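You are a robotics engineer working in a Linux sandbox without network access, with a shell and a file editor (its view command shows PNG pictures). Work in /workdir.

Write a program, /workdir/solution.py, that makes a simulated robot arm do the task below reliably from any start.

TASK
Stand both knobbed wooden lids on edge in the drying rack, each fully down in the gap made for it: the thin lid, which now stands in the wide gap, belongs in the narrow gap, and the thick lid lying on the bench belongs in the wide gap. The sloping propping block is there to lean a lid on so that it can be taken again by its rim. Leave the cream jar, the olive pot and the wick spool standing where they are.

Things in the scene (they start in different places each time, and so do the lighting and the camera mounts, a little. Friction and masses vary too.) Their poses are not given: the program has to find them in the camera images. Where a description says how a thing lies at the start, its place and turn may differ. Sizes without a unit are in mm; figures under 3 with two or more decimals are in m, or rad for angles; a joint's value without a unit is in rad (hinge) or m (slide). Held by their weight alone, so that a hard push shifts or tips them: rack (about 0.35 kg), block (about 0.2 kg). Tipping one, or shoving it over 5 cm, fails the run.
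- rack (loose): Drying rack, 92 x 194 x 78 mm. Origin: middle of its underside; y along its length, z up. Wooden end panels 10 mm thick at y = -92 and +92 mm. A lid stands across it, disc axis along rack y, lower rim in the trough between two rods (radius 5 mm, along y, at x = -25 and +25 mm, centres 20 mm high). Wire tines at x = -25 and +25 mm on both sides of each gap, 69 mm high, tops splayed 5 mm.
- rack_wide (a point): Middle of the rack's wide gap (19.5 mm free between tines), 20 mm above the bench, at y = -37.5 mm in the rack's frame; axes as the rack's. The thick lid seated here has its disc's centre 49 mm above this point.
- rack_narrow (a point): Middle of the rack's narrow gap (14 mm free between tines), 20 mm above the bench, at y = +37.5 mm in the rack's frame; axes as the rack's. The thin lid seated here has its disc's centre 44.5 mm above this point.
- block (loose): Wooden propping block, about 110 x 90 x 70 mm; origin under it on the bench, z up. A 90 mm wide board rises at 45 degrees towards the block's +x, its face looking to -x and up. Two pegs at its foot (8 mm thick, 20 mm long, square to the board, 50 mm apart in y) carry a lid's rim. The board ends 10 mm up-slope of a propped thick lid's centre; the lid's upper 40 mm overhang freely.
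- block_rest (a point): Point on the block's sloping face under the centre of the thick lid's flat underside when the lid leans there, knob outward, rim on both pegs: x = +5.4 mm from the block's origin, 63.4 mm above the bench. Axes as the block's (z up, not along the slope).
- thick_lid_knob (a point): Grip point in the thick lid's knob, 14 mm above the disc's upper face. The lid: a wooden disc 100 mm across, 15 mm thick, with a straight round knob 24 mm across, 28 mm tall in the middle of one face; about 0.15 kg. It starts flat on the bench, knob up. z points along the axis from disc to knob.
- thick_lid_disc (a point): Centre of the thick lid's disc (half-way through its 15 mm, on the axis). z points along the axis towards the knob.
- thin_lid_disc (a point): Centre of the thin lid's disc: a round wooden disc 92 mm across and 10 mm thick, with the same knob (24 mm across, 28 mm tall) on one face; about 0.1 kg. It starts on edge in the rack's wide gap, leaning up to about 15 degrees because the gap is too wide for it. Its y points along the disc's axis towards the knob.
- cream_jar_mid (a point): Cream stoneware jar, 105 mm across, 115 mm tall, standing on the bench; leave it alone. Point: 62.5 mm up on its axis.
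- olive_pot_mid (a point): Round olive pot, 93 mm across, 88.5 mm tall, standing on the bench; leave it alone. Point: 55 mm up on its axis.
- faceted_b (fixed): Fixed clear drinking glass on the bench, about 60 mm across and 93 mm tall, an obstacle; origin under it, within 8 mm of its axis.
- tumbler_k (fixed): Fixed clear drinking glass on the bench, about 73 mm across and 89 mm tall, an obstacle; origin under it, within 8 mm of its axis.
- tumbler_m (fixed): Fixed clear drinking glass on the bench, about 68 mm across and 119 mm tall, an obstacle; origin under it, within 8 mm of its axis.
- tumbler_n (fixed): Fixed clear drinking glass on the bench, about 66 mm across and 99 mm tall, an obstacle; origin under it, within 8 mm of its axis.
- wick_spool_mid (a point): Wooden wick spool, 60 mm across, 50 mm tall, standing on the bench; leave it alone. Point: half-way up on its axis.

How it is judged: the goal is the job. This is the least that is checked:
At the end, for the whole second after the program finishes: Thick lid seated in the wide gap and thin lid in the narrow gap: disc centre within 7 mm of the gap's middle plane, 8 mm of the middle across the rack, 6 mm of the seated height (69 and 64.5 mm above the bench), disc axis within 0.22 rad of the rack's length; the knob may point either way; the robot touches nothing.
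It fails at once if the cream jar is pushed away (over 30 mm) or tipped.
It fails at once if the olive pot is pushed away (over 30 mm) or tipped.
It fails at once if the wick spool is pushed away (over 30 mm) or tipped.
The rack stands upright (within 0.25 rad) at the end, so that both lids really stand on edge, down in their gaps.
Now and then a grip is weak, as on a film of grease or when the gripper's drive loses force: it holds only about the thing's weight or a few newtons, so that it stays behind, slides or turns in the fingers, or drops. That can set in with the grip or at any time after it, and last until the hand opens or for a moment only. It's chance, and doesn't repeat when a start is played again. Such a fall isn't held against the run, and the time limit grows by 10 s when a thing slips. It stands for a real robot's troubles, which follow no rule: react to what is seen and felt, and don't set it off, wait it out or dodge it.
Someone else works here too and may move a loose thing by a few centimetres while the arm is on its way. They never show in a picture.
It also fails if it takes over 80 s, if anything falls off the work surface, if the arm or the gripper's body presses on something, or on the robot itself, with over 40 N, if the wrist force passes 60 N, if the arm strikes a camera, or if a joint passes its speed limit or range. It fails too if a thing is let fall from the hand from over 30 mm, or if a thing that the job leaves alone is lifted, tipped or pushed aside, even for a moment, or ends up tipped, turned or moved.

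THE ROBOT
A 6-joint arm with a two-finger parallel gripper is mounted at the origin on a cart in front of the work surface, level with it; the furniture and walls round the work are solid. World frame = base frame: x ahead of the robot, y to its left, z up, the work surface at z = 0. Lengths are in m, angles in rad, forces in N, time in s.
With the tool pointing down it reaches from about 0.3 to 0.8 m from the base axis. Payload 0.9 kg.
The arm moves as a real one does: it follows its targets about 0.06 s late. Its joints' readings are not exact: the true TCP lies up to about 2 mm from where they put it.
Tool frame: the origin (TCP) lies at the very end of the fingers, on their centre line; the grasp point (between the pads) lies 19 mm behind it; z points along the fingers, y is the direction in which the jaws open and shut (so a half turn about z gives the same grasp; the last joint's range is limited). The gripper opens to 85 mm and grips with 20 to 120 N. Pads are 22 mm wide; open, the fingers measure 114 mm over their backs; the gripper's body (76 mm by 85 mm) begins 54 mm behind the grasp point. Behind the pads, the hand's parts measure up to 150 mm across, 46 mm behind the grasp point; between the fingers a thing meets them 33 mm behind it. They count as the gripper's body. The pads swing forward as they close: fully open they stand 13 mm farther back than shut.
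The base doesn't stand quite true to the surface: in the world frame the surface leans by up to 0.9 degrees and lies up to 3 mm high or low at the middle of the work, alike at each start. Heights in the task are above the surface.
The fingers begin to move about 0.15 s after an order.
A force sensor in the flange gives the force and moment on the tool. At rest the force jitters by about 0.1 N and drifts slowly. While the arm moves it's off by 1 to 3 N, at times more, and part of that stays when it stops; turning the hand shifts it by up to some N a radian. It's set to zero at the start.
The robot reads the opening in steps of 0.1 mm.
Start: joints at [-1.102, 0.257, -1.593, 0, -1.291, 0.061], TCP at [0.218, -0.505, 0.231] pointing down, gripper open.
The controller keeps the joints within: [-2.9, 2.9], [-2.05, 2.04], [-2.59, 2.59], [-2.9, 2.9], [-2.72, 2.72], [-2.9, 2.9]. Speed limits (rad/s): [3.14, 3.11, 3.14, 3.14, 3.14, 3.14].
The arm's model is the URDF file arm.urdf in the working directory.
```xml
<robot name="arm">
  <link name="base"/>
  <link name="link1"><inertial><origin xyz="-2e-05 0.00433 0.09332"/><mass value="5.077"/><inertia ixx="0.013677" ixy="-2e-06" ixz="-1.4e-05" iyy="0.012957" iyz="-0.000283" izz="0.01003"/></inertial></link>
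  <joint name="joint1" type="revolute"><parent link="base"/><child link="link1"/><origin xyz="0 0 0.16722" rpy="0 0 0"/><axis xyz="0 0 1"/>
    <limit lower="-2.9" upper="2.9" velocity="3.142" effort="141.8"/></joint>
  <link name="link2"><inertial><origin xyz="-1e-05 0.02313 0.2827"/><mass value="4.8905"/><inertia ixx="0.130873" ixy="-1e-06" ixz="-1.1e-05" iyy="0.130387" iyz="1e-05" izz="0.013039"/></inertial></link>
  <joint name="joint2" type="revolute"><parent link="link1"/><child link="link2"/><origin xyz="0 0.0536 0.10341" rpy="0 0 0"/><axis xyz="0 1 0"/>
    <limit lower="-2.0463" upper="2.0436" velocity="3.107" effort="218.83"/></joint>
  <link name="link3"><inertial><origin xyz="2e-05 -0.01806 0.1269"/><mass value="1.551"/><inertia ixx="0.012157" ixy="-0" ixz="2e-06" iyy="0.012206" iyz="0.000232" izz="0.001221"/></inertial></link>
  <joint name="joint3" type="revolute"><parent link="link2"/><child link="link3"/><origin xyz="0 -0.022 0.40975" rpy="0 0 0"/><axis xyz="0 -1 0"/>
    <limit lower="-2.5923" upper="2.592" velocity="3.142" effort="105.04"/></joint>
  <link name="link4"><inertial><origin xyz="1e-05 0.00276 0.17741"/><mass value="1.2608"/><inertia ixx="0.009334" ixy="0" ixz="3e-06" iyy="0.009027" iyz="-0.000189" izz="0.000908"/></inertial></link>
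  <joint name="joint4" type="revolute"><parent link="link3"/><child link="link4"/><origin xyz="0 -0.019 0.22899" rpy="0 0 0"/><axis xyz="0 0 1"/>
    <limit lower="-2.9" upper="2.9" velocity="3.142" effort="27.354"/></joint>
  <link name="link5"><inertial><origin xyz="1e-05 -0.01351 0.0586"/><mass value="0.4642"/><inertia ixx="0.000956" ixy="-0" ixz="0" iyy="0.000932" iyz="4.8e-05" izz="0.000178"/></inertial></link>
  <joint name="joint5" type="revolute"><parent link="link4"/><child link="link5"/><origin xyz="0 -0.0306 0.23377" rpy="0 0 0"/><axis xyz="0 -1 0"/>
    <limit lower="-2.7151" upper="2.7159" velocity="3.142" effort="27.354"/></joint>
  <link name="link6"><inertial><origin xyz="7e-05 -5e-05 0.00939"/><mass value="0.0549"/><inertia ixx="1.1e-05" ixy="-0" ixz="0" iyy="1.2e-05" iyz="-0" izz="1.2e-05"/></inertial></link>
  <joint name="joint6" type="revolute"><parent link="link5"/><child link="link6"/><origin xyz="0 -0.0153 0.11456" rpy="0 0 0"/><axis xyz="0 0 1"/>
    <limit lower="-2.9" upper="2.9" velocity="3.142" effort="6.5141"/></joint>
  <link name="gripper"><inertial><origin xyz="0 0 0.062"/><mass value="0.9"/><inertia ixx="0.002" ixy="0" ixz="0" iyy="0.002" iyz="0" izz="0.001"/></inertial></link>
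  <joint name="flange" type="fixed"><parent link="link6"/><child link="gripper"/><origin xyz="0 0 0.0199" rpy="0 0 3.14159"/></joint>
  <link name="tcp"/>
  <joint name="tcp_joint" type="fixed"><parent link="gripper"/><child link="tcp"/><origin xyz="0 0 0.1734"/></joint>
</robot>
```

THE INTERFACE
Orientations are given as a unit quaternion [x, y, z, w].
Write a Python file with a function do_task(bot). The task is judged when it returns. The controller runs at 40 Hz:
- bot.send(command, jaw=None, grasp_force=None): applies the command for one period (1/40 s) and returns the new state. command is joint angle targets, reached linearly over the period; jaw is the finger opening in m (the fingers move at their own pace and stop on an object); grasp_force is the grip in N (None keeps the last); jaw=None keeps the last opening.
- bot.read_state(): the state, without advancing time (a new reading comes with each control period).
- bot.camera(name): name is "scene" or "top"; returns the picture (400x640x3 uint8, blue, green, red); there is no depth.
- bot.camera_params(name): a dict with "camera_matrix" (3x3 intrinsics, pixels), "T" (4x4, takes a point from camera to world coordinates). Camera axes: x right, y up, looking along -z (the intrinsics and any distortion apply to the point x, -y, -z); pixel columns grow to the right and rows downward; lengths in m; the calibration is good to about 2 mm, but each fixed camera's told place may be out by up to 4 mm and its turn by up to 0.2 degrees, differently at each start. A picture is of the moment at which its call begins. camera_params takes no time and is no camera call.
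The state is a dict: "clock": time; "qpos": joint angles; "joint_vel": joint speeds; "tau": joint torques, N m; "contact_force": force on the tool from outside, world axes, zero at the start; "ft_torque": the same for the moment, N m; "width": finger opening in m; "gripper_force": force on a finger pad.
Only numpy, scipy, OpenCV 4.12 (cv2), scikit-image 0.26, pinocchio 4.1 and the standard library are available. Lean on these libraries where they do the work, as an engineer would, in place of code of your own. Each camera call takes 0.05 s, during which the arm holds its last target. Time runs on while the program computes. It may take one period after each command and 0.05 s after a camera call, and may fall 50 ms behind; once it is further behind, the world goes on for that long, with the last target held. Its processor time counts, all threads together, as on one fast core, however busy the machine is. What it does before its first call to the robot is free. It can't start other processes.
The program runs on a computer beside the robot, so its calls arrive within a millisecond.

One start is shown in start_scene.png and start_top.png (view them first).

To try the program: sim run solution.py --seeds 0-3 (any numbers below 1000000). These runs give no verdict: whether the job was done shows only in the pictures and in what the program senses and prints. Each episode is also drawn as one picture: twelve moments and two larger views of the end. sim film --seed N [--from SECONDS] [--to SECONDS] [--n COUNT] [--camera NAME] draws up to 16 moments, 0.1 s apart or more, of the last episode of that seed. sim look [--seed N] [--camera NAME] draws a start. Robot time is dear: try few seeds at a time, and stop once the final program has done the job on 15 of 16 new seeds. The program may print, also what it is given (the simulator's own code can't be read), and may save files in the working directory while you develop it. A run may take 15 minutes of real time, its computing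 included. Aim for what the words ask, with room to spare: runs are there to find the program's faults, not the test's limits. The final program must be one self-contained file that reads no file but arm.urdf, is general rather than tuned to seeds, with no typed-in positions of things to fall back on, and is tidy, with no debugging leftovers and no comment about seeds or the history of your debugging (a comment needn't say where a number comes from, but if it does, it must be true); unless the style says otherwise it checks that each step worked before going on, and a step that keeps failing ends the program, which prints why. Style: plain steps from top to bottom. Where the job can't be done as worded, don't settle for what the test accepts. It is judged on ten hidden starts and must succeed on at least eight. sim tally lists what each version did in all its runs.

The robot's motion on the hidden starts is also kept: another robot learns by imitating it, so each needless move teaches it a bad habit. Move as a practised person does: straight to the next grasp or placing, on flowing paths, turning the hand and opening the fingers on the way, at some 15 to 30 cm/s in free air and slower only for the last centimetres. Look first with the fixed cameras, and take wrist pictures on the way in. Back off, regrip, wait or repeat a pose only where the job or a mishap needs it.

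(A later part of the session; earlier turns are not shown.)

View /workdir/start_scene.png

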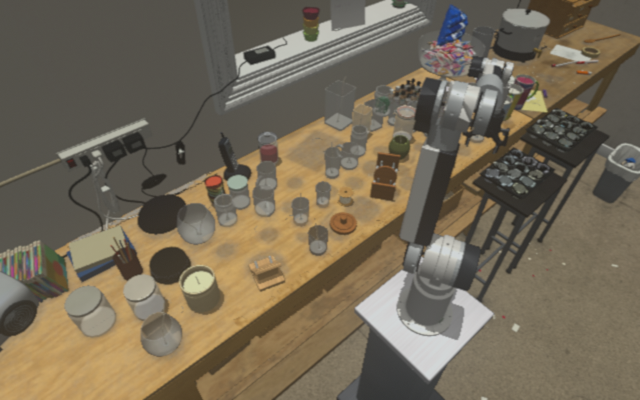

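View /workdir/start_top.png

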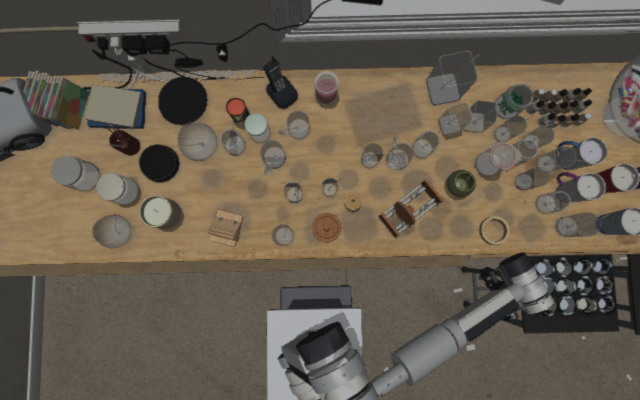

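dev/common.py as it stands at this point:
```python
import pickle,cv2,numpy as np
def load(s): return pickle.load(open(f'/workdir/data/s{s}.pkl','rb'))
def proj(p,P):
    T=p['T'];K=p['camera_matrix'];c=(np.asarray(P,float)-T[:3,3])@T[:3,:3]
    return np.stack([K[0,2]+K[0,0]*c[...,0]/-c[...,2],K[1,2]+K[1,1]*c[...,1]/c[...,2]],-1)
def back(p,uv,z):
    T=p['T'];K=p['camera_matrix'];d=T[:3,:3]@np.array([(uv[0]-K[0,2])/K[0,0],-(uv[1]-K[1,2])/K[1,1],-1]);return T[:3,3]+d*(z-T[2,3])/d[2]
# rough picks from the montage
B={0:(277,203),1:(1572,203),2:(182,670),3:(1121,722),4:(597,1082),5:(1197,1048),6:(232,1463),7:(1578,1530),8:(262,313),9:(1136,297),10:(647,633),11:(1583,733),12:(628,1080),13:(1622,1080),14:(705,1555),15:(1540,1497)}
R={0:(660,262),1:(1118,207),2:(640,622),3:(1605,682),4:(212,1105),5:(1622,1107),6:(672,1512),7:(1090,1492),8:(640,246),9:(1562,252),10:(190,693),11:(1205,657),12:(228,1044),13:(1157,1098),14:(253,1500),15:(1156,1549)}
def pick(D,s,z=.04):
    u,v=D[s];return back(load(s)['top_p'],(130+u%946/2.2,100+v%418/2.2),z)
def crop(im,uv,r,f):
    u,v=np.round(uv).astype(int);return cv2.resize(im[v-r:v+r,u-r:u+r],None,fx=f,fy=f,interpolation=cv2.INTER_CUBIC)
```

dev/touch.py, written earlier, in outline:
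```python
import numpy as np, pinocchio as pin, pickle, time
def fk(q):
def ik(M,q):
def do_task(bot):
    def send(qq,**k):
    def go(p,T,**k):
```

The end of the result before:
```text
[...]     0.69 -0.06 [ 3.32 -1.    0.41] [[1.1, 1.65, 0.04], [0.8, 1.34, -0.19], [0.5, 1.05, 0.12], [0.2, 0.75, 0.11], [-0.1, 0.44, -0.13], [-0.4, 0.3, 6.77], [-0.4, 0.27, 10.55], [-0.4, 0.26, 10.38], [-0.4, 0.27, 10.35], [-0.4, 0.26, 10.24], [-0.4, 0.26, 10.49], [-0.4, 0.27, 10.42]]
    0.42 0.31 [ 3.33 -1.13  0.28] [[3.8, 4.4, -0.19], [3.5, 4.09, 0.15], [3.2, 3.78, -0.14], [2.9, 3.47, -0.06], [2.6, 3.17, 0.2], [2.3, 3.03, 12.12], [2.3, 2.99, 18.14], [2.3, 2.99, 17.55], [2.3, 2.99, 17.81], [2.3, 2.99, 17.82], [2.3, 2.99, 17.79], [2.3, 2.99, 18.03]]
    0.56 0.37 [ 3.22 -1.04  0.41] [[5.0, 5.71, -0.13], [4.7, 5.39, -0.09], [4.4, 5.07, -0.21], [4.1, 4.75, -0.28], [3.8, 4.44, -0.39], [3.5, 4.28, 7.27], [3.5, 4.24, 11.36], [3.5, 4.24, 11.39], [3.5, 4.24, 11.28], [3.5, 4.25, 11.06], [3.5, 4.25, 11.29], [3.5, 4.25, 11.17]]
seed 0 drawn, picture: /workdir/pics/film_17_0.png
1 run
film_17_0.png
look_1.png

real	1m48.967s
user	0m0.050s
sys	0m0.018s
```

```bash
cd /workdir/dev; python3 - <<'E'
from common import *
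P=np.array([[.385,-.19,-2.42],[.58,-.4,-3.87],[.69,-.06,.33],[.42,.31,3.07],[.56,.37,4.3]])
A=np.c_[P[:,:2],np.ones(5)];c=np.linalg.lstsq(A,P[:,2],rcond=None)[0];print(c,A@c-P[:,2])
log,pics=pickle.load(open('../data/touch.pkl','rb'))
print([round(s['width']*1e3,1) for q,s in log[:30]])
print([round(s['width']*1e3,1) for q,s in log[-122:-90]])
print([s['contact_force'].round(1).tolist() for q,s in log[:70:3]])
print([(round(q[0],3),round(s['qpos'][0],3)) for q,s in log[28:36]])
import touch if False else None
E
cd /workdir; python3 - <<'E'
import sys;sys.path.insert(0,'dev')
from common import *
import touch
P=np.array([[.385,-.19,-2.42],[.58,-.4,-3.87],[.69,-.06,.33],[.42,.31,3.07],[.56,.37,4.3]])
A=np.c_[P[:,:2],np.ones(5)];c=np.linalg.lstsq(A,P[:,2],rcond=None)[0];print(c,A@c-P[:,2])
log,pics=pickle.load(open('data/touch.pkl','rb'))
print([round(s['width']*1e3,1) for q,s in log[:30]])
print([round(s['width']*1e3,1) for q,s in log[-122:-90]])
print([s['contact_force'].round(1).tolist() for q,s in log[:70:3]])
print([(round(q[0],3),round(s['qpos'][0],3)) for q,s in log[28:36]])
rows=[]
for c in('top','scene'):
  rows.append(np.hstack([crop(pics[i][c],proj(pics[i][c+'_p'],touch.fk(pics[i]['s']['qpos']).translation),70,3.3) for i in(0,2,6,8)]))
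rows.append(np.hstack([crop(pics[i]['scene'],proj(pics[i]['scene_p'],touch.fk(pics[i]['s']['qpos']).translation+[0,0,.05]),42,5.5) for i in(9,10,11,12)]))
cv2.imwrite('/tmp/a.png',np.vstack(rows))
E
```

View /workdir/pics/film_17_0.png

View /tmp/a.png

```text
[ 4.39813    10.70937142 -2.10007074] [-0.02157126  0.0370961  -0.03792332 -0.002951    0.02534949]
[85.4, 85.4, 85.4, 85.4, 85.4, 85.4, 83.1, 79.9, 76.6, 73.2, 69.7, 66.2, 62.7, 59.1, 55.4, 51.6, 47.8, 44.0, 40.8, 40.1, 40.0, 40.0, 40.0, 40.0, 40.0, 40.0, 40.0, 40.0, 40.0, 40.0]
[0.0, 0.0, 0.0, 0.0, 0.0, 0.0, 0.0, 0.0, 2.5, 5.9, 9.6, 13.3, 17.1, 20.8, 24.5, 28.2, 32.0, 35.8, 39.6, 43.3, 47.0, 50.6, 54.4, 58.1, 61.7, 65.3, 68.8, 72.3, 75.7, 79.0, 82.2, 84.4]
[[0.0, -0.1, 0.0], [-0.8, -0.7, 0.6], [-1.2, 0.2, 0.3], [-0.3, -0.5, -0.2], [-0.3, -0.6, 0.7], [-1.0, -0.7, 0.8], [1.0, -1.2, -0.3], [0.4, -0.3, -1.4], [-0.2, -0.3, -0.6], [0.1, -0.9, 0.1], [-0.0, -0.6, 0.9], [2.1, -2.1, 0.2], [1.9, -1.3, -1.2], [2.4, -0.7, -0.9], [2.3, 0.2, 0.1], [3.3, -0.9, -0.1], [3.2, -0.9, -0.1], [1.9, -1.1, -0.3], [3.0, -0.0, -1.1], [3.0, -1.7, -0.2], [2.7, -0.7, 0.2], [3.2, -1.5, -0.2], [2.9, -0.7, 1.1], [3.7, -1.3, 1.1]]
[(np.float64(-0.784), np.float64(-0.819)), (np.float64(-0.767), np.float64(-0.802)), (np.float64(-0.75), np.float64(-0.785)), (np.float64(-0.733), np.float64(-0.768)), (np.float64(-0.716), np.float64(-0.75)), (np.float64(-0.699), np.float64(-0.733)), (np.float64(-0.682), np.float64(-0.716)), (np.float64(-0.665), np.float64(-0.699))]
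  File "<stdin>", line 9
    import touch if False else None
                 ^^
SyntaxError: invalid syntax
```

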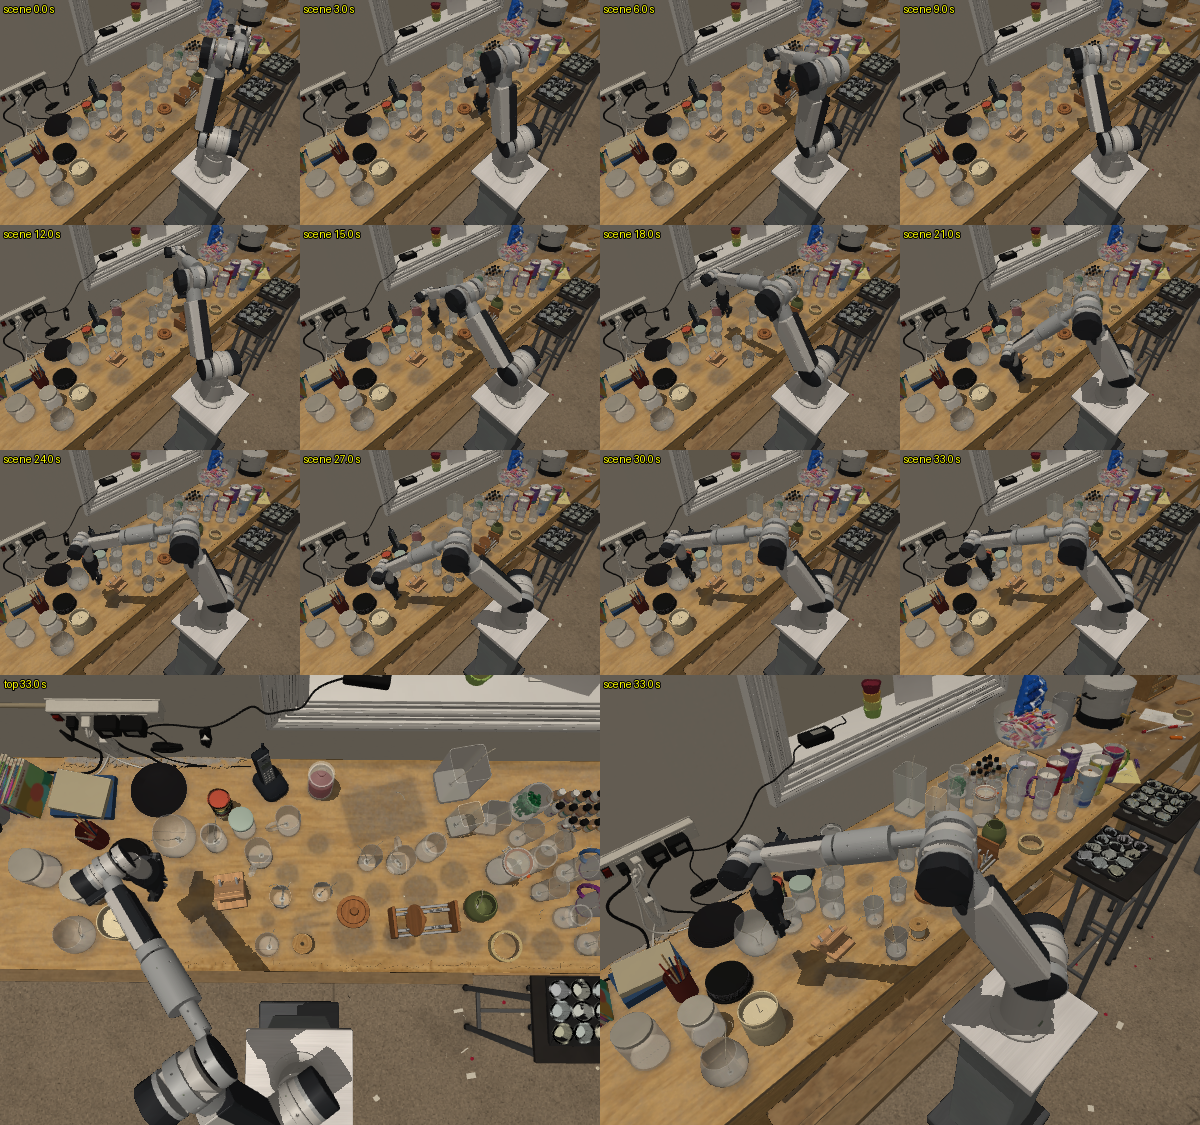

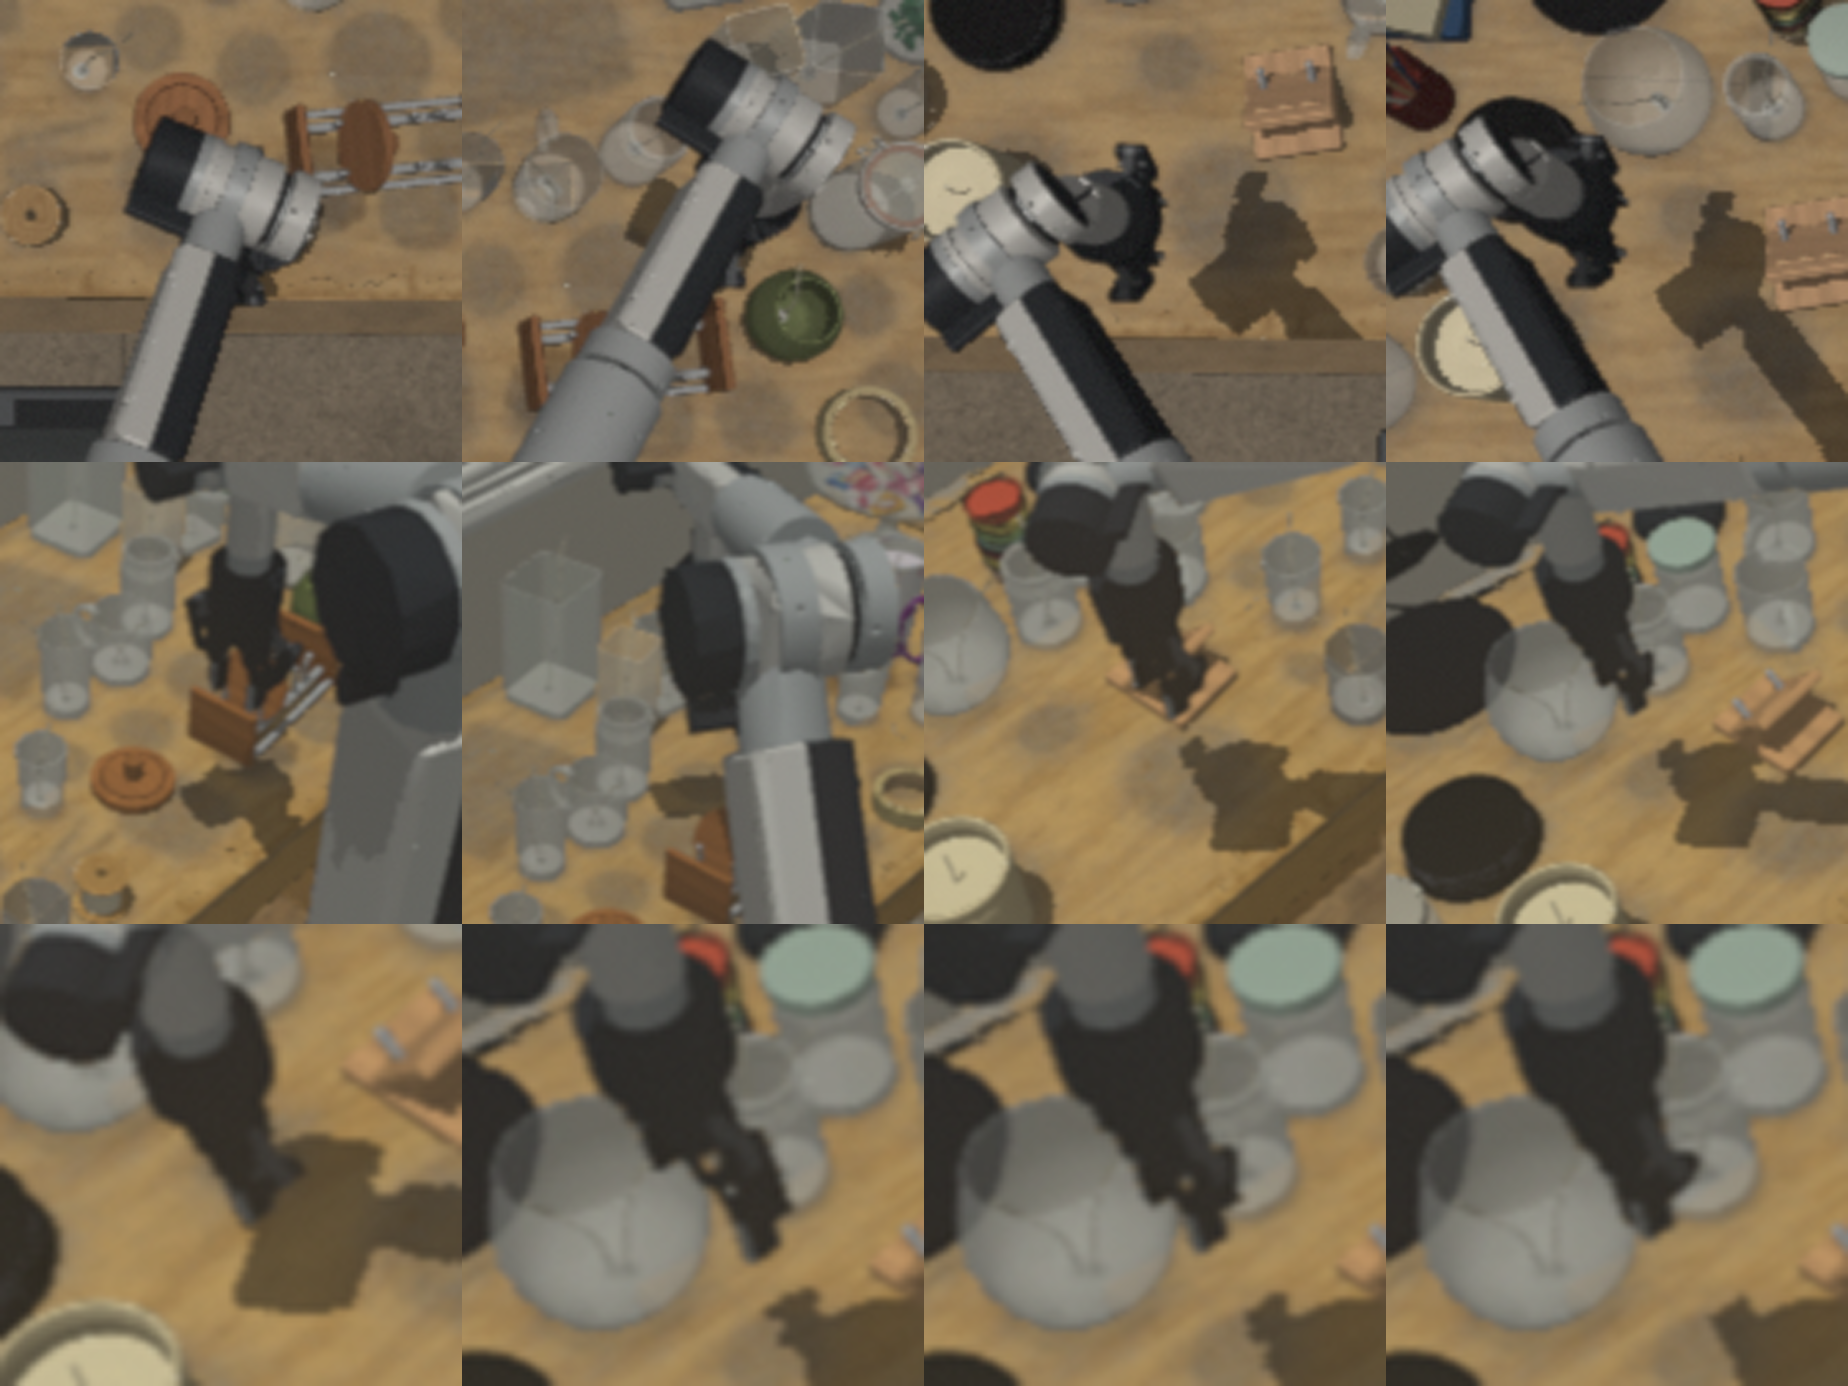

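```bash
cd /workdir; python3 - <<'E'
import sys;sys.path.insert(0,'dev')
from common import *
out=[]
for s in (0,5,14):
  d=load(s)
  for c,sl in(('top',np.s_[110:280,130:520]),('scene',np.s_[130:300,120:510])):
    im=d[c][sl].astype(np.float32)+4;L=np.log(im)
    red=L[...,2]-L[...,1]; sat=L[...,2]-L[...,0]
    hue=(im[...,2]-im[...,1]-0.45*(im[...,2]-im[...,0]))/im[...,2]
    print(s,c,np.median(red),np.median(sat),np.median(hue),np.percentile(hue,[10,90,99]))
    g=lambda a,lo,hi:cv2.applyColorMap(np.clip((a-lo)/(hi-lo)*255,0,255).astype(np.uint8),cv2.COLORMAP_TURBO)
    out.append(np.hstack([d[c][sl],g(hue,-.1,.2),g(sat,0,1)]))
cv2.imwrite('/tmp/a.png',cv2.resize(np.vstack(out),None,fx=1.65,fy=1.65))
E
```

View /tmp/a.png

```text
0 top 0.16705418 0.44015074 -0.00738254 [-0.01677631  0.00330189  0.07368441]
0 scene 0.100541115 0.29598093 -0.02222222 [-0.03487653 -0.00454545  0.08712121]
5 top 0.15927601 0.47378445 -0.0060606003 [-0.04785536  0.00858209  0.07586345]
5 scene 0.11531067 0.3558898 -0.019578313 [-0.04195121 -0.003125    0.18139601]
14 top 0.18526697 0.46461296 0.00036497187 [-0.00918367  0.01014037  0.07285714]
14 scene 0.10536051 0.3168826 -0.023636358 [-0.03425926 -0.00625     0.1152174 ]
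```

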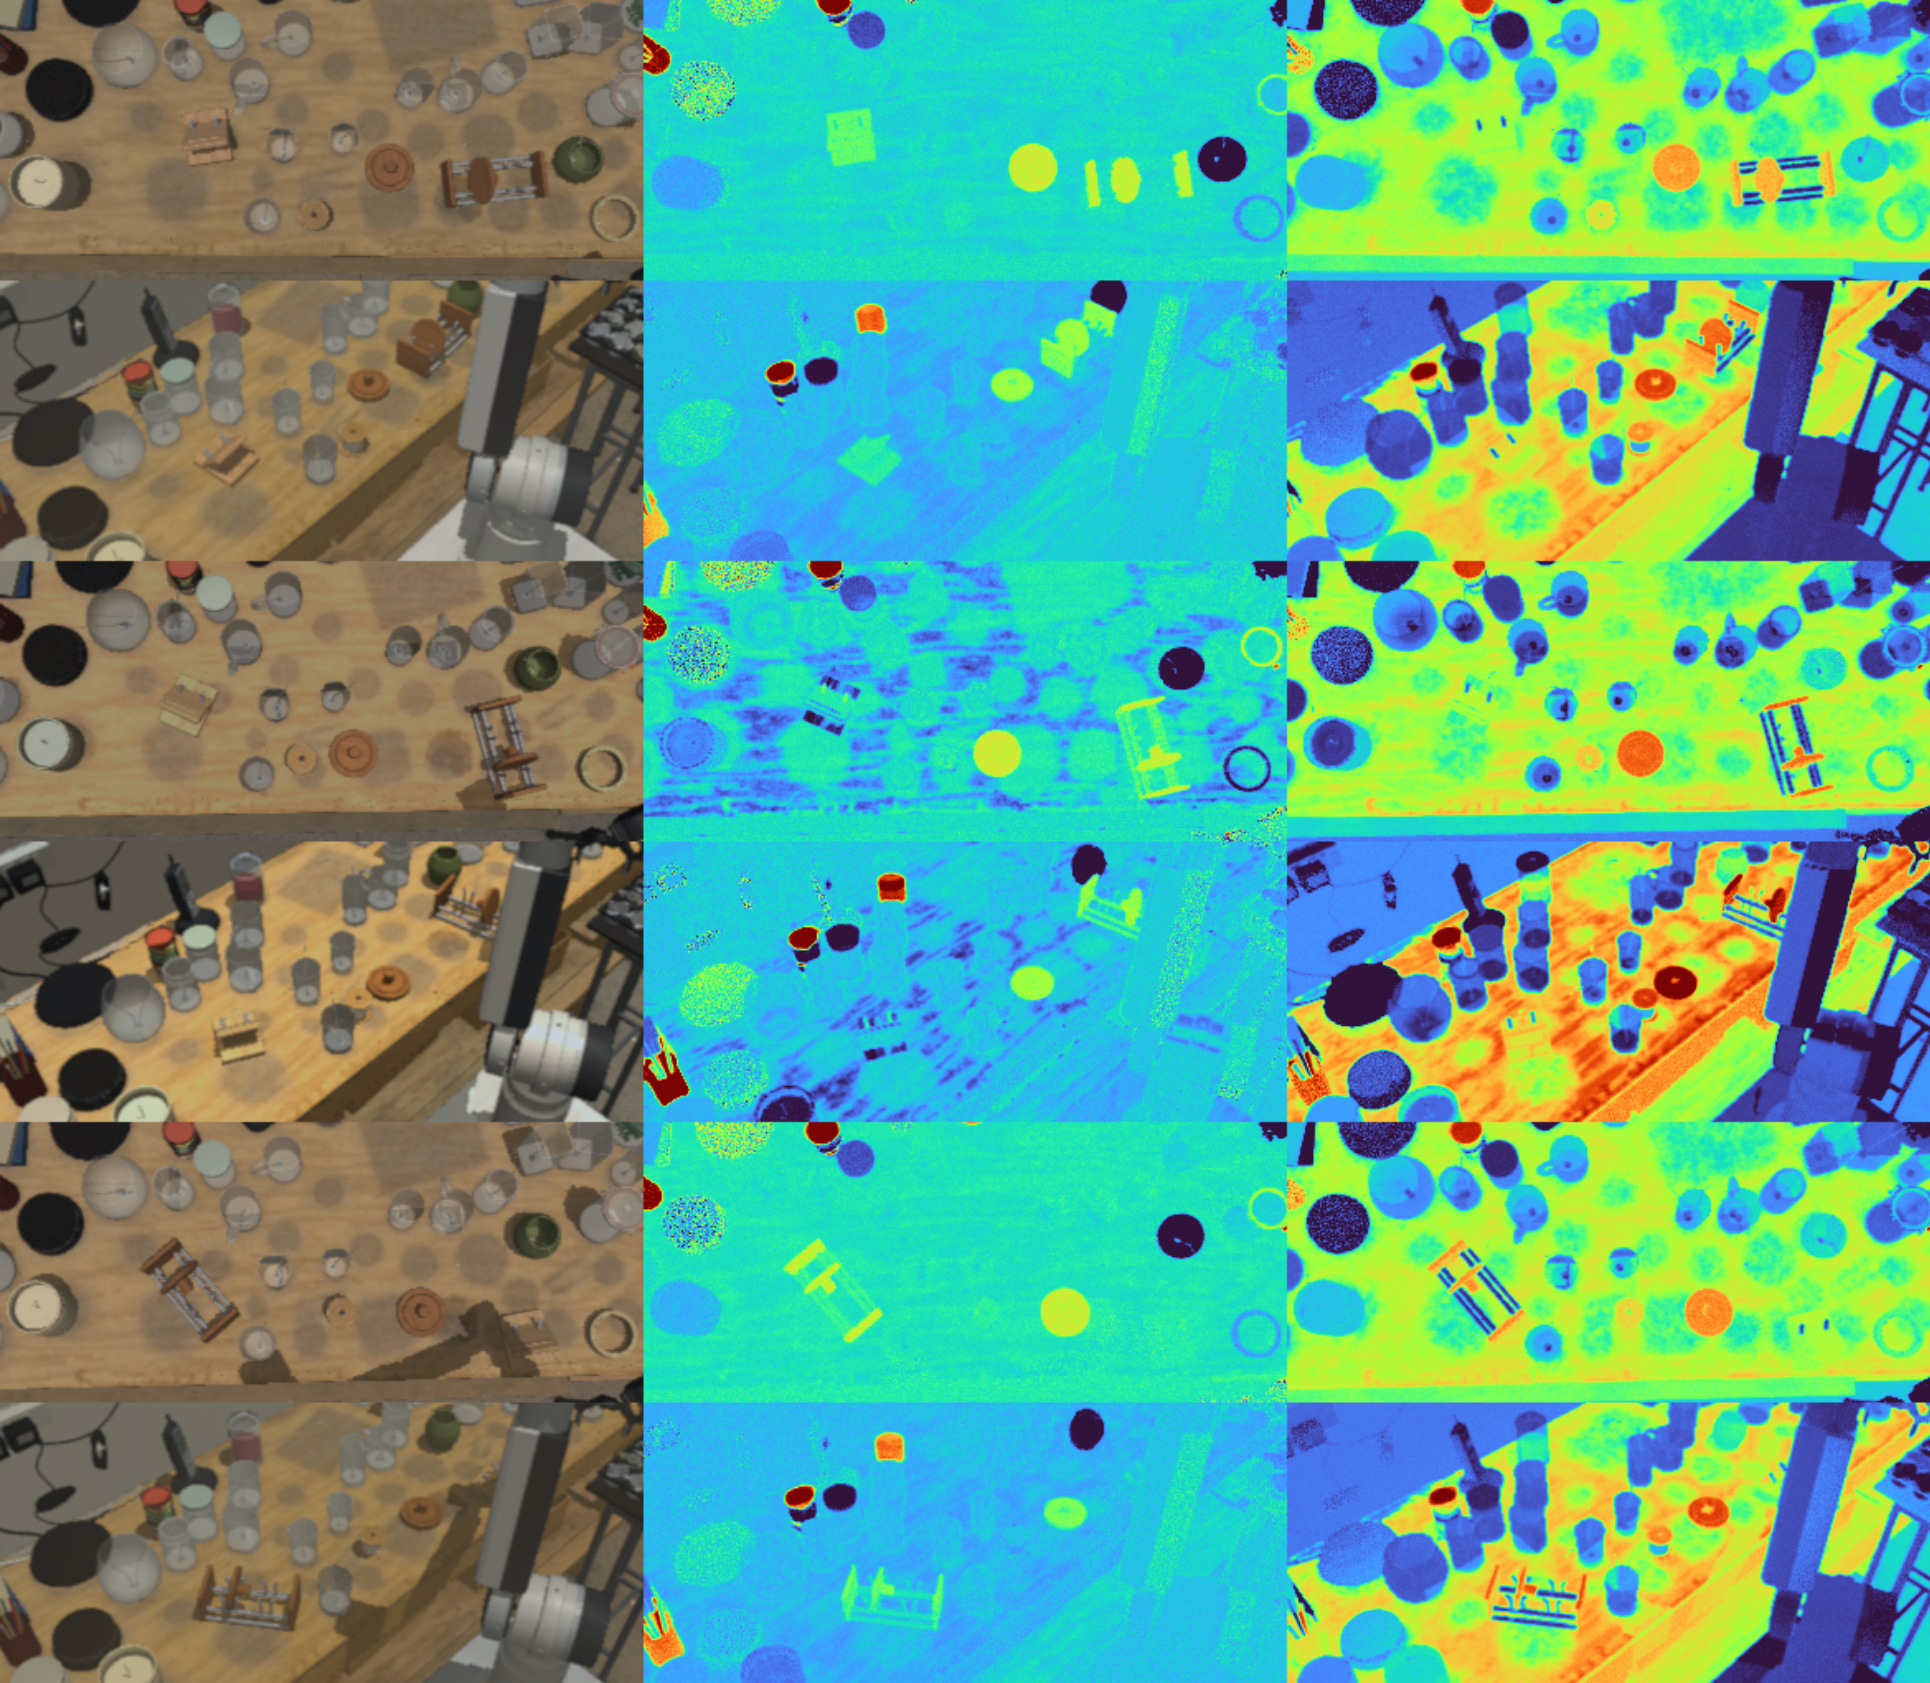

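```bash
cd /workdir; cat > dev/vis.py <<'E'
import time
import cv2
import numpy as np
import pinocchio as pin
from scipy.spatial.transform import Rotation
cv2.setNumThreads(1)
MM=1e-3
X,Y,Z=np.eye(3)
def pose(p=(0,0,0),rotvec=(0,0,0)):
    return pin.SE3(pin.exp3(np.array(rotvec,float)),np.array(p,float))
def place(M,pts): return pts@M.rotation.T+M.translation
def turn_to(a,b):
    return pin.Quaternion.FromTwoVectors(np.array(a,float),np.array(b,float)).matrix()
BENCH=pose((0,0,-2.1*MM),(0.0107,-0.0044,0))
MODEL=pin.buildModelFromUrdf('/workdir/arm.urdf');DATA=MODEL.createData();TCP=MODEL.getFrameId('tcp')
CORNERS=np.array([[x,y,z] for x in(-1,1) for y in(-1,1) for z in(-1,1)],float)
def box(centre,size,mat,rotvec=(0,0,0)):
    return pose(np.array(centre)*MM,rotvec),np.array(size)*MM/2,False,mat
def rod(a,b,r,mat):
    a,b=np.array(a)*MM,np.array(b)*MM
    return pin.SE3(turn_to(Z,b-a),(a+b)/2),np.array([r*MM,r*MM,np.linalg.norm(b-a)/2]),True,mat
WOOD,METAL,PALE,LID=range(4)
def rack_parts(rx=40,rz=6,rr=4,zk=57,tr=2):
    P=[box((0,y,39),(92,10,78),WOOD) for y in(-92,92)]
    for s in(-1,1):
        P+=[rod((25*s,-87,20),(25*s,87,20),5,METAL),rod((rx*s,-87,rz),(rx*s,87,rz),rr,METAL)]
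        for y,g in((-37.5,19.5),(37.5,14)):
            for t in(-1,1):
                y0=y+t*(g/2+tr)
                P+=[rod((25*s,y0,20),(25*s,y0,zk),tr,METAL),rod((25*s,y0,zk),(25*s,y0+5*t,69),tr,METAL)]
    return P
UP=np.array([1,0,1])/2**.5;N=np.array([-1,0,1])/2**.5;REST=np.array([5.4,0,63.4])
def block_parts(bx=0,bl=110,bw=90,bh=8,th=8,px=2,pw=70,pt=8,ps=47.9,pl=20,top=10):
    P=[box((bx,0,bh/2),(bl,bw,bh),PALE),box(REST+UP*(top-80)/2-N*th/2,(80+top,90,th),PALE,(0,-np.pi/4,0)),box((px,0,28),(pt,pw,56),PALE)]
    for y in(-25,25):
        f=REST-UP*ps+Y*y;P.append(rod(f,f+pl*N,4,METAL))
    return P
def lid_parts(r,t): return [rod((0,0,-t/2),(0,0,t/2),r,LID),rod((0,0,t/2),(0,0,t/2+28),12,LID)]
ARM=[('link1',(0,0,-170),(0,0,100),85),('link2',(0,-130,0),(0,50,0),85),('link2',(0,20,0),(0,20,410),62),('link3',(0,-70,0),(0,80,0),68),
 ('link3',(0,-19,0),(0,-19,230),46),('link4',(0,0,0),(0,0,230),40),('link5',(0,-30,0),(0,70,0),45),('link5',(0,-15,0),(0,-15,135),38),('tcp',(0,0,-170),(0,0,-100),46)]
class Shot:
    def __init__(s,img,par,state):
        s.img=img.astype(np.float32)+4;s.K=par['camera_matrix'];T=par['T']
        s.M=pin.SE3(T[:3,:3]@np.diag([1.,-1,-1]),T[:3,3].copy())
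        s.seen=np.ones(img.shape[:2],np.uint8)
        pin.framesForwardKinematics(MODEL,DATA,state['qpos']);w=state['width']/MM/2
        fing=[('tcp',(0,k*a,b),(0,k*c,d),r) for k in(-1,1) for a,b,c,d,r in((w+6,-8,w+8,-40,14),(w+12,-50,38+w/2,-75,22))]
        for n,a,b,r in ARM+fing:
            P=place(DATA.oMf[MODEL.getFrameId(n)],np.array([a,b])*MM)
            uv=s.project(P).round().astype(int);dist=np.linalg.norm(P-s.M.translation,axis=1).min()
            cv2.line(s.seen,uv[0],uv[1],0,int(2*r*MM*s.K[0,0]/dist)+3)
        L=cv2.log(s.img);rg=L[...,2]-L[...,1];rb=L[...,2]-L[...,0]
        g=np.stack(np.meshgrid(np.linspace(.38,.6,15),np.linspace(-.45,.45,50),0),-1).reshape(-1,3)
        u,v=s.project(g).astype(int).T;ok=s.seen[v,u]>0
        s.b=np.percentile(rg[v,u][ok],60),np.percentile(rb[v,u][ok],60)
        s.red=np.clip((rg-s.b[0]-.06)/.12,0,1);s.grey=np.clip(1-rb/s.b[1],0,1)
    def project(s,P):
        c=(P-s.M.translation)@s.M.rotation
        return c[...,:2]/c[...,2:]*s.K[0,0]+s.K[:2,2]
SS=2
def render(shot,bodies,lo,hi):
    """bodies: list of (pose, parts)"""
    w,h=(hi-lo)*SS
    u=((lo[0]-.5+(np.arange(w)+.5)/SS-shot.K[0,2])/shot.K[0,0]).astype(np.float32)
    v=((lo[1]-.5+(np.arange(h)+.5)/SS-shot.K[1,2])/shot.K[0,0]).astype(np.float32)
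    depth=np.full((h,w),9,np.float32);normal=np.zeros((h,w,3),np.float32);mat=np.full((h,w),-1);who=np.full((h,w),-1)
    for k,(B,parts) in enumerate(bodies):
        for P,half,round_,m in parts:
            M=B*P;uv=(shot.project(place(M,CORNERS*half))-lo+.5)*SS
            (x0,y0),(x1,y1)=np.maximum(uv.min(0),0).astype(int),np.minimum(uv.max(0)+1,(w,h)).astype(int)
            if x1<=x0 or y1<=y0:continue
            C=M.actInv(shot.M);o=C.translation.astype(np.float32)[:,None,None];R=C.rotation.astype(np.float32)[...,None,None]
            d=R[:,0]*u[x0:x1]+R[:,1]*v[y0:y1,None]+R[:,2]+np.float32(1e-9)
            hf=half.astype(np.float32)[:,None,None]
            mid=-o/d;span=hf/np.abs(d);near=mid-span;far=mid+span
            if round_:
                a=d[0]**2+d[1]**2;mid=-(o[0]*d[0]+o[1]*d[1])/a
                gap=hf[0]**2-(o[0]+mid*d[0])**2-(o[1]+mid*d[1])**2
                span=np.sign(gap)*np.sqrt(np.abs(gap)/a);near[:2]=mid-span;far[:2]=mid+span
            t=near.max(0);win=np.s_[y0:y1,x0:x1]
            hit=(t<far.min(0))&(t<depth[win])
            t=t[hit];n=(o[:,0]+t*d[:,hit])/hf[:,0]*(near[:,hit]==t)
            depth[win][hit]=t;normal[win][hit]=n.T@M.rotation.T;mat[win][hit]=m;who[win][hit]=k
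    pts=np.dstack([u*depth,v[:,None]*depth,depth])
    return pts,normal,mat,who
BLUR=0.6
def soften(a):
    return cv2.GaussianBlur(cv2.resize(a,None,fx=1/SS,fy=1/SS,interpolation=cv2.INTER_AREA),(5,5),BLUR)
WHITEN=np.array([[0,-1,1]/np.float32(.03),[-1,.5,.5]/np.float32(.07),[1,1,1]/np.float32(.5)],np.float32)
def compare(shot,bodies,dbg=None):
    B,parts=bodies[0]
    uv=shot.project(np.vstack([place(B*P,CORNERS*h) for P,h,_,_ in parts]))
    lo=np.maximum(uv.min(0)-5,0).astype(int);hi=np.minimum(uv.max(0)+6,(640,400)).astype(int)
    win=np.s_[lo[1]:hi[1],lo[0]:hi[0]];img=shot.img[win];seen=shot.seen[win].astype(np.float32)
    pts,normal,mat,who=render(shot,bodies,lo,hi)
    lit=np.dstack([np.ones(mat.shape,np.float32),normal])
    basis=np.dstack([soften(lit*(mat==m)[...,None]) for m in range(4) if (mat==m).any()])
    cover=basis[...,::4].sum(-1,keepdims=True)
    clear=(cover<.02)*seen[...,None]
    sm=lambda a:cv2.GaussianBlur(a,(0,0),1.5)+1e-3*cv2.blur(a,(25,25))
    bg=sm(np.dstack([img*clear,clear]));bg=bg[...,:3]/(bg[...,3:]+1e-9)
    own=(who==0).astype(np.float32)[...,None]
    where=cv2.GaussianBlur(soften(np.dstack([pts*own,own])),(5,5),1)
    use=(where[...,3]>.02)&(seen>0)
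    A=basis[seen>0];y=(img-(1-cover)*bg)[seen>0]
    coef=np.linalg.solve(A.T@A+np.diag(np.tile([1e-3,.3,.3,.3],A.shape[1]//4)),A.T@y).astype(np.float32)
    model=np.maximum(basis@coef+(1-cover)*bg,4)
    F=np.log(model)@WHITEN.T;r=(np.log(img)@WHITEN.T-F)[use]
    gv,gu=np.gradient(F,axis=(0,1))
    P=place(shot.M,where[use,:3]/where[use,3:]);uv=shot.project(P)
    moves=[np.tile(e,(len(P),1)) for e in np.eye(3)]+[np.cross(e,P-B.translation) for e in np.eye(3)]
    flow=(shot.project(P+1e-4*np.array(moves))-uv)/1e-4
    J=-(gu[use]*flow[...,:1]+gv[use]*flow[...,1:]).reshape(6,-1).T
    r=r.ravel();wt=1/(1+r*r/2)
    if dbg is not None:dbg.append(np.hstack([img,model,128+30*(np.log(img)@WHITEN.T-F)*use[...,None]]))
    return J.T@(J*wt[:,None]),J.T@(r*wt),np.log1p(r*r/2).sum(),len(r)
def refine(shots,bodies,dofs,n=8,dbg=None):
    B,parts=bodies[0];dofs=np.array(dofs,float).T
    for i in range(n):
        res=[compare(s,[(B,parts)]+bodies[1:]) for s in shots]
        H=dofs.T@sum(r[0] for r in res)@dofs;g=dofs.T@sum(r[1] for r in res)
        x=dofs@np.linalg.solve(H+np.eye(len(g))*1e-2,g)
        B=pin.SE3(pin.exp3(x[3:])@B.rotation,B.translation+x[:3])
        if dbg:print((x*1e3).round(2),sum(r[2] for r in res))
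        if np.abs(x[:3]).max()<1e-4 and np.abs(x[3:]).max()<2e-3:break
    return B,sum(r[2] for r in res)/sum(r[3] for r in res)
PLANAR=[[*BENCH.rotation[:,0],0,0,0],[*BENCH.rotation[:,1],0,0,0],[0,0,0,*BENCH.rotation[:,2]]]
CELL=3*MM
def search(shots,marks,lo,hi,yaws):
    """marks: (feature, weight, points mm)"""
    pad=40;n=np.ceil((np.array(hi)-lo)/CELL).astype(int)
    org=np.array(lo)-pad*CELL
    maps=[]
    for f,wgt,pts in marks:
        c=np.array([[0,0],[100,0],[0,100],[100,100]],np.float32);tot=0
        for s in shots:
            uv=s.project(place(BENCH,np.c_[org+c[:,::-1]*CELL,np.full(4,pts[0][2]*MM)]))
            Hm=cv2.getPerspectiveTransform(c,uv.astype(np.float32))
            tot=tot+cv2.warpPerspective((getattr(s,f)-.4)*s.seen,Hm,(n[1]+2*pad,n[0]+2*pad),flags=cv2.INTER_LINEAR|cv2.WARP_INVERSE_MAP)
        maps.append(tot*np.float32(wgt/len(pts)))
    best=(-9,None)
    for yaw in yaws:
        sc=np.zeros(n,np.float32);R=pin.exp3(Z*yaw)
        for m,(f,w,pts) in zip(maps,marks):
            for i,j in (np.array(pts)@R.T*MM/CELL)[:,:2].round().astype(int)+pad:
                sc+=m[i:i+n[0],j:j+n[1]]
        ij=np.unravel_index(sc.argmax(),n)
        if sc[ij]>best[0]:best=(sc[ij],BENCH*pose((*(lo+np.array(ij)*CELL),0),Z*yaw))
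    return best
def grid(xs,ys,z):return [(x,y,z) for x in xs for y in ys]
def ring(r,z,n=12):return [(r*np.cos(a),r*np.sin(a),z) for a in np.arange(n)*2*np.pi/n]
RACK_MARKS=[('red',1,grid((-38,-13,13,38),(-92,92),76)),('red',-.5,grid((-30,0,30),(-110,110),78)),('grey',1,grid((-25,25),(-75,-60,-10,15,60,75),22)),('grey',1,grid((-40,40),(-70,-10,30,70),7)),('grey',-1,grid((-54,0,54),(-70,10,40,70),0))]
LID_MARKS=[('red',1,ring(44,15)+ring(25,15,6)),('red',-1,ring(58,10))]
pg=lambda t:REST-UP*47.9+N*t
BLOCK_MARKS=[('grey',1,grid([pg(t)[0]-2],(-25,25),pg(t)[2]+2)) for t in(5,15)]+[('grey',-1,grid((-36,),(-36,-14,0,14,36),36)+grid((-58,-18),(-25,25),36)),('grey',-1,grid((-10,8),(-30,0,30),55)),('red',-.5,grid((-36,0),(-30,0,30),45))]
E
cat > dev/t1.py <<'E'
import sys;sys.path.insert(0,'/workdir/dev')
from common import load,pick,B as BB,R as RR
from vis import *
out={}
for s in range(16):
    d=load(s);t0=time.time();sh=[Shot(d[c],d[c+'_p'],d['state']) for c in('top','scene')];t1=time.time()
    lo,hi=(.33,-.55),(.66,.5)
    r=search(sh,RACK_MARKS,lo,hi,np.arange(0,np.pi,.1));t2=time.time();l=search(sh,LID_MARKS,lo,hi,[0]);b=search(sh,BLOCK_MARKS,lo,hi,np.arange(0,2*np.pi,.15));t3=time.time()
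    print(s,np.round([t1-t0,t2-t1,t3-t2],3),np.round([r[0],l[0],b[0]],2),((r[1].translation-pick(RR,s))[:2]*1e3).round(),((b[1].translation-pick(BB,s))[:2]*1e3).round(),np.degrees(pin.log3(b[1].rotation)[2]).round(),l[1].translation.round(3))
    out[s]=(r[1],l[1]*pose(Z*.0075),b[1])
import pickle;pickle.dump(out,open('/tmp/coarse.pkl','wb'))
E
export OMP_NUM_THREADS=1; python3 dev/t1.py
```

```text
0 [0.791 0.058 0.045] [1.55 1.49 3.35] [2. 5.] [-15.   3.] -171.0 [ 0.501 -0.16  -0.002]
1 [0.403 0.057 0.054] [3.13 1.94 2.84] [ 3. -3.] [-7. -7.] -171.0 [ 0.534 -0.184 -0.002]
2 [0.047 0.059 0.057] [1.1  1.42 2.85] [ 1. 10.] [63.  4.] -8.0 [ 0.501 -0.148 -0.001]
3 [0.012 0.04  0.039] [2.   1.54 3.12] [4. 6.] [-11.   5.] -180.0 [ 0.438 -0.163 -0.002]
4 [0.011 0.042 0.044] [2.97 1.92 3.28] [1. 1.] [ 39. 492.] -51.0 [ 0.402 -0.163 -0.002]
5 [0.015 0.045 0.043] [2.67 1.89 2.92] [ 2. -2.] [-6. 12.] 155.0 [ 0.444 -0.103 -0.001]
6 [0.013 0.052 0.054] [2.18 1.41 3.12] [4. 1.] [ 68. -12.] -16.0 [ 0.486 -0.196 -0.002]
7 [0.011 0.052 0.053] [2.36 1.64 2.89] [-6.  4.] [165. 707.] -25.0 [ 0.45  -0.196 -0.002]
8 [0.011 0.056 0.055] [2.59 1.78 3.1 ] [2. 0.] [-8.  6.] 172.0 [ 0.51  -0.229 -0.002]
9 [0.01  0.052 0.053] [2.13 1.63 3.24] [-2.  1.] [-8.  3.] -145.0 [ 0.477 -0.157 -0.002]
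10 [0.015 0.062 0.059] [2.2  1.74 3.1 ] [ 0. -2.] [-9. -8.] -162.0 [ 0.444 -0.241 -0.003]
11 [0.012 0.048 0.051] [2.49 1.7  3.12] [ 6. -3.] [-11.   3.] 163.0 [ 0.435 -0.139 -0.002]
12 [0.015 0.054 0.055] [2.54 1.85 3.43] [ 0. -3.] [140. 572.] -16.0 [ 0.405 -0.115 -0.002]
13 [0.01  0.039 0.038] [2.13 1.72 3.01] [-1. -0.] [-11.  -2.] 163.0 [ 0.426 -0.055 -0.001]
14 [0.012 0.05  0.041] [2.7  1.54 2.35] [-3. -2.] [139. 704.] -51.0 [ 0.456 -0.232 -0.003]
15 [0.009 0.043 0.041] [3.12 1.91 2.75] [ 1. -3.] [-13.  -4.] -180.0 [ 0.42  -0.1   -0.001]
```

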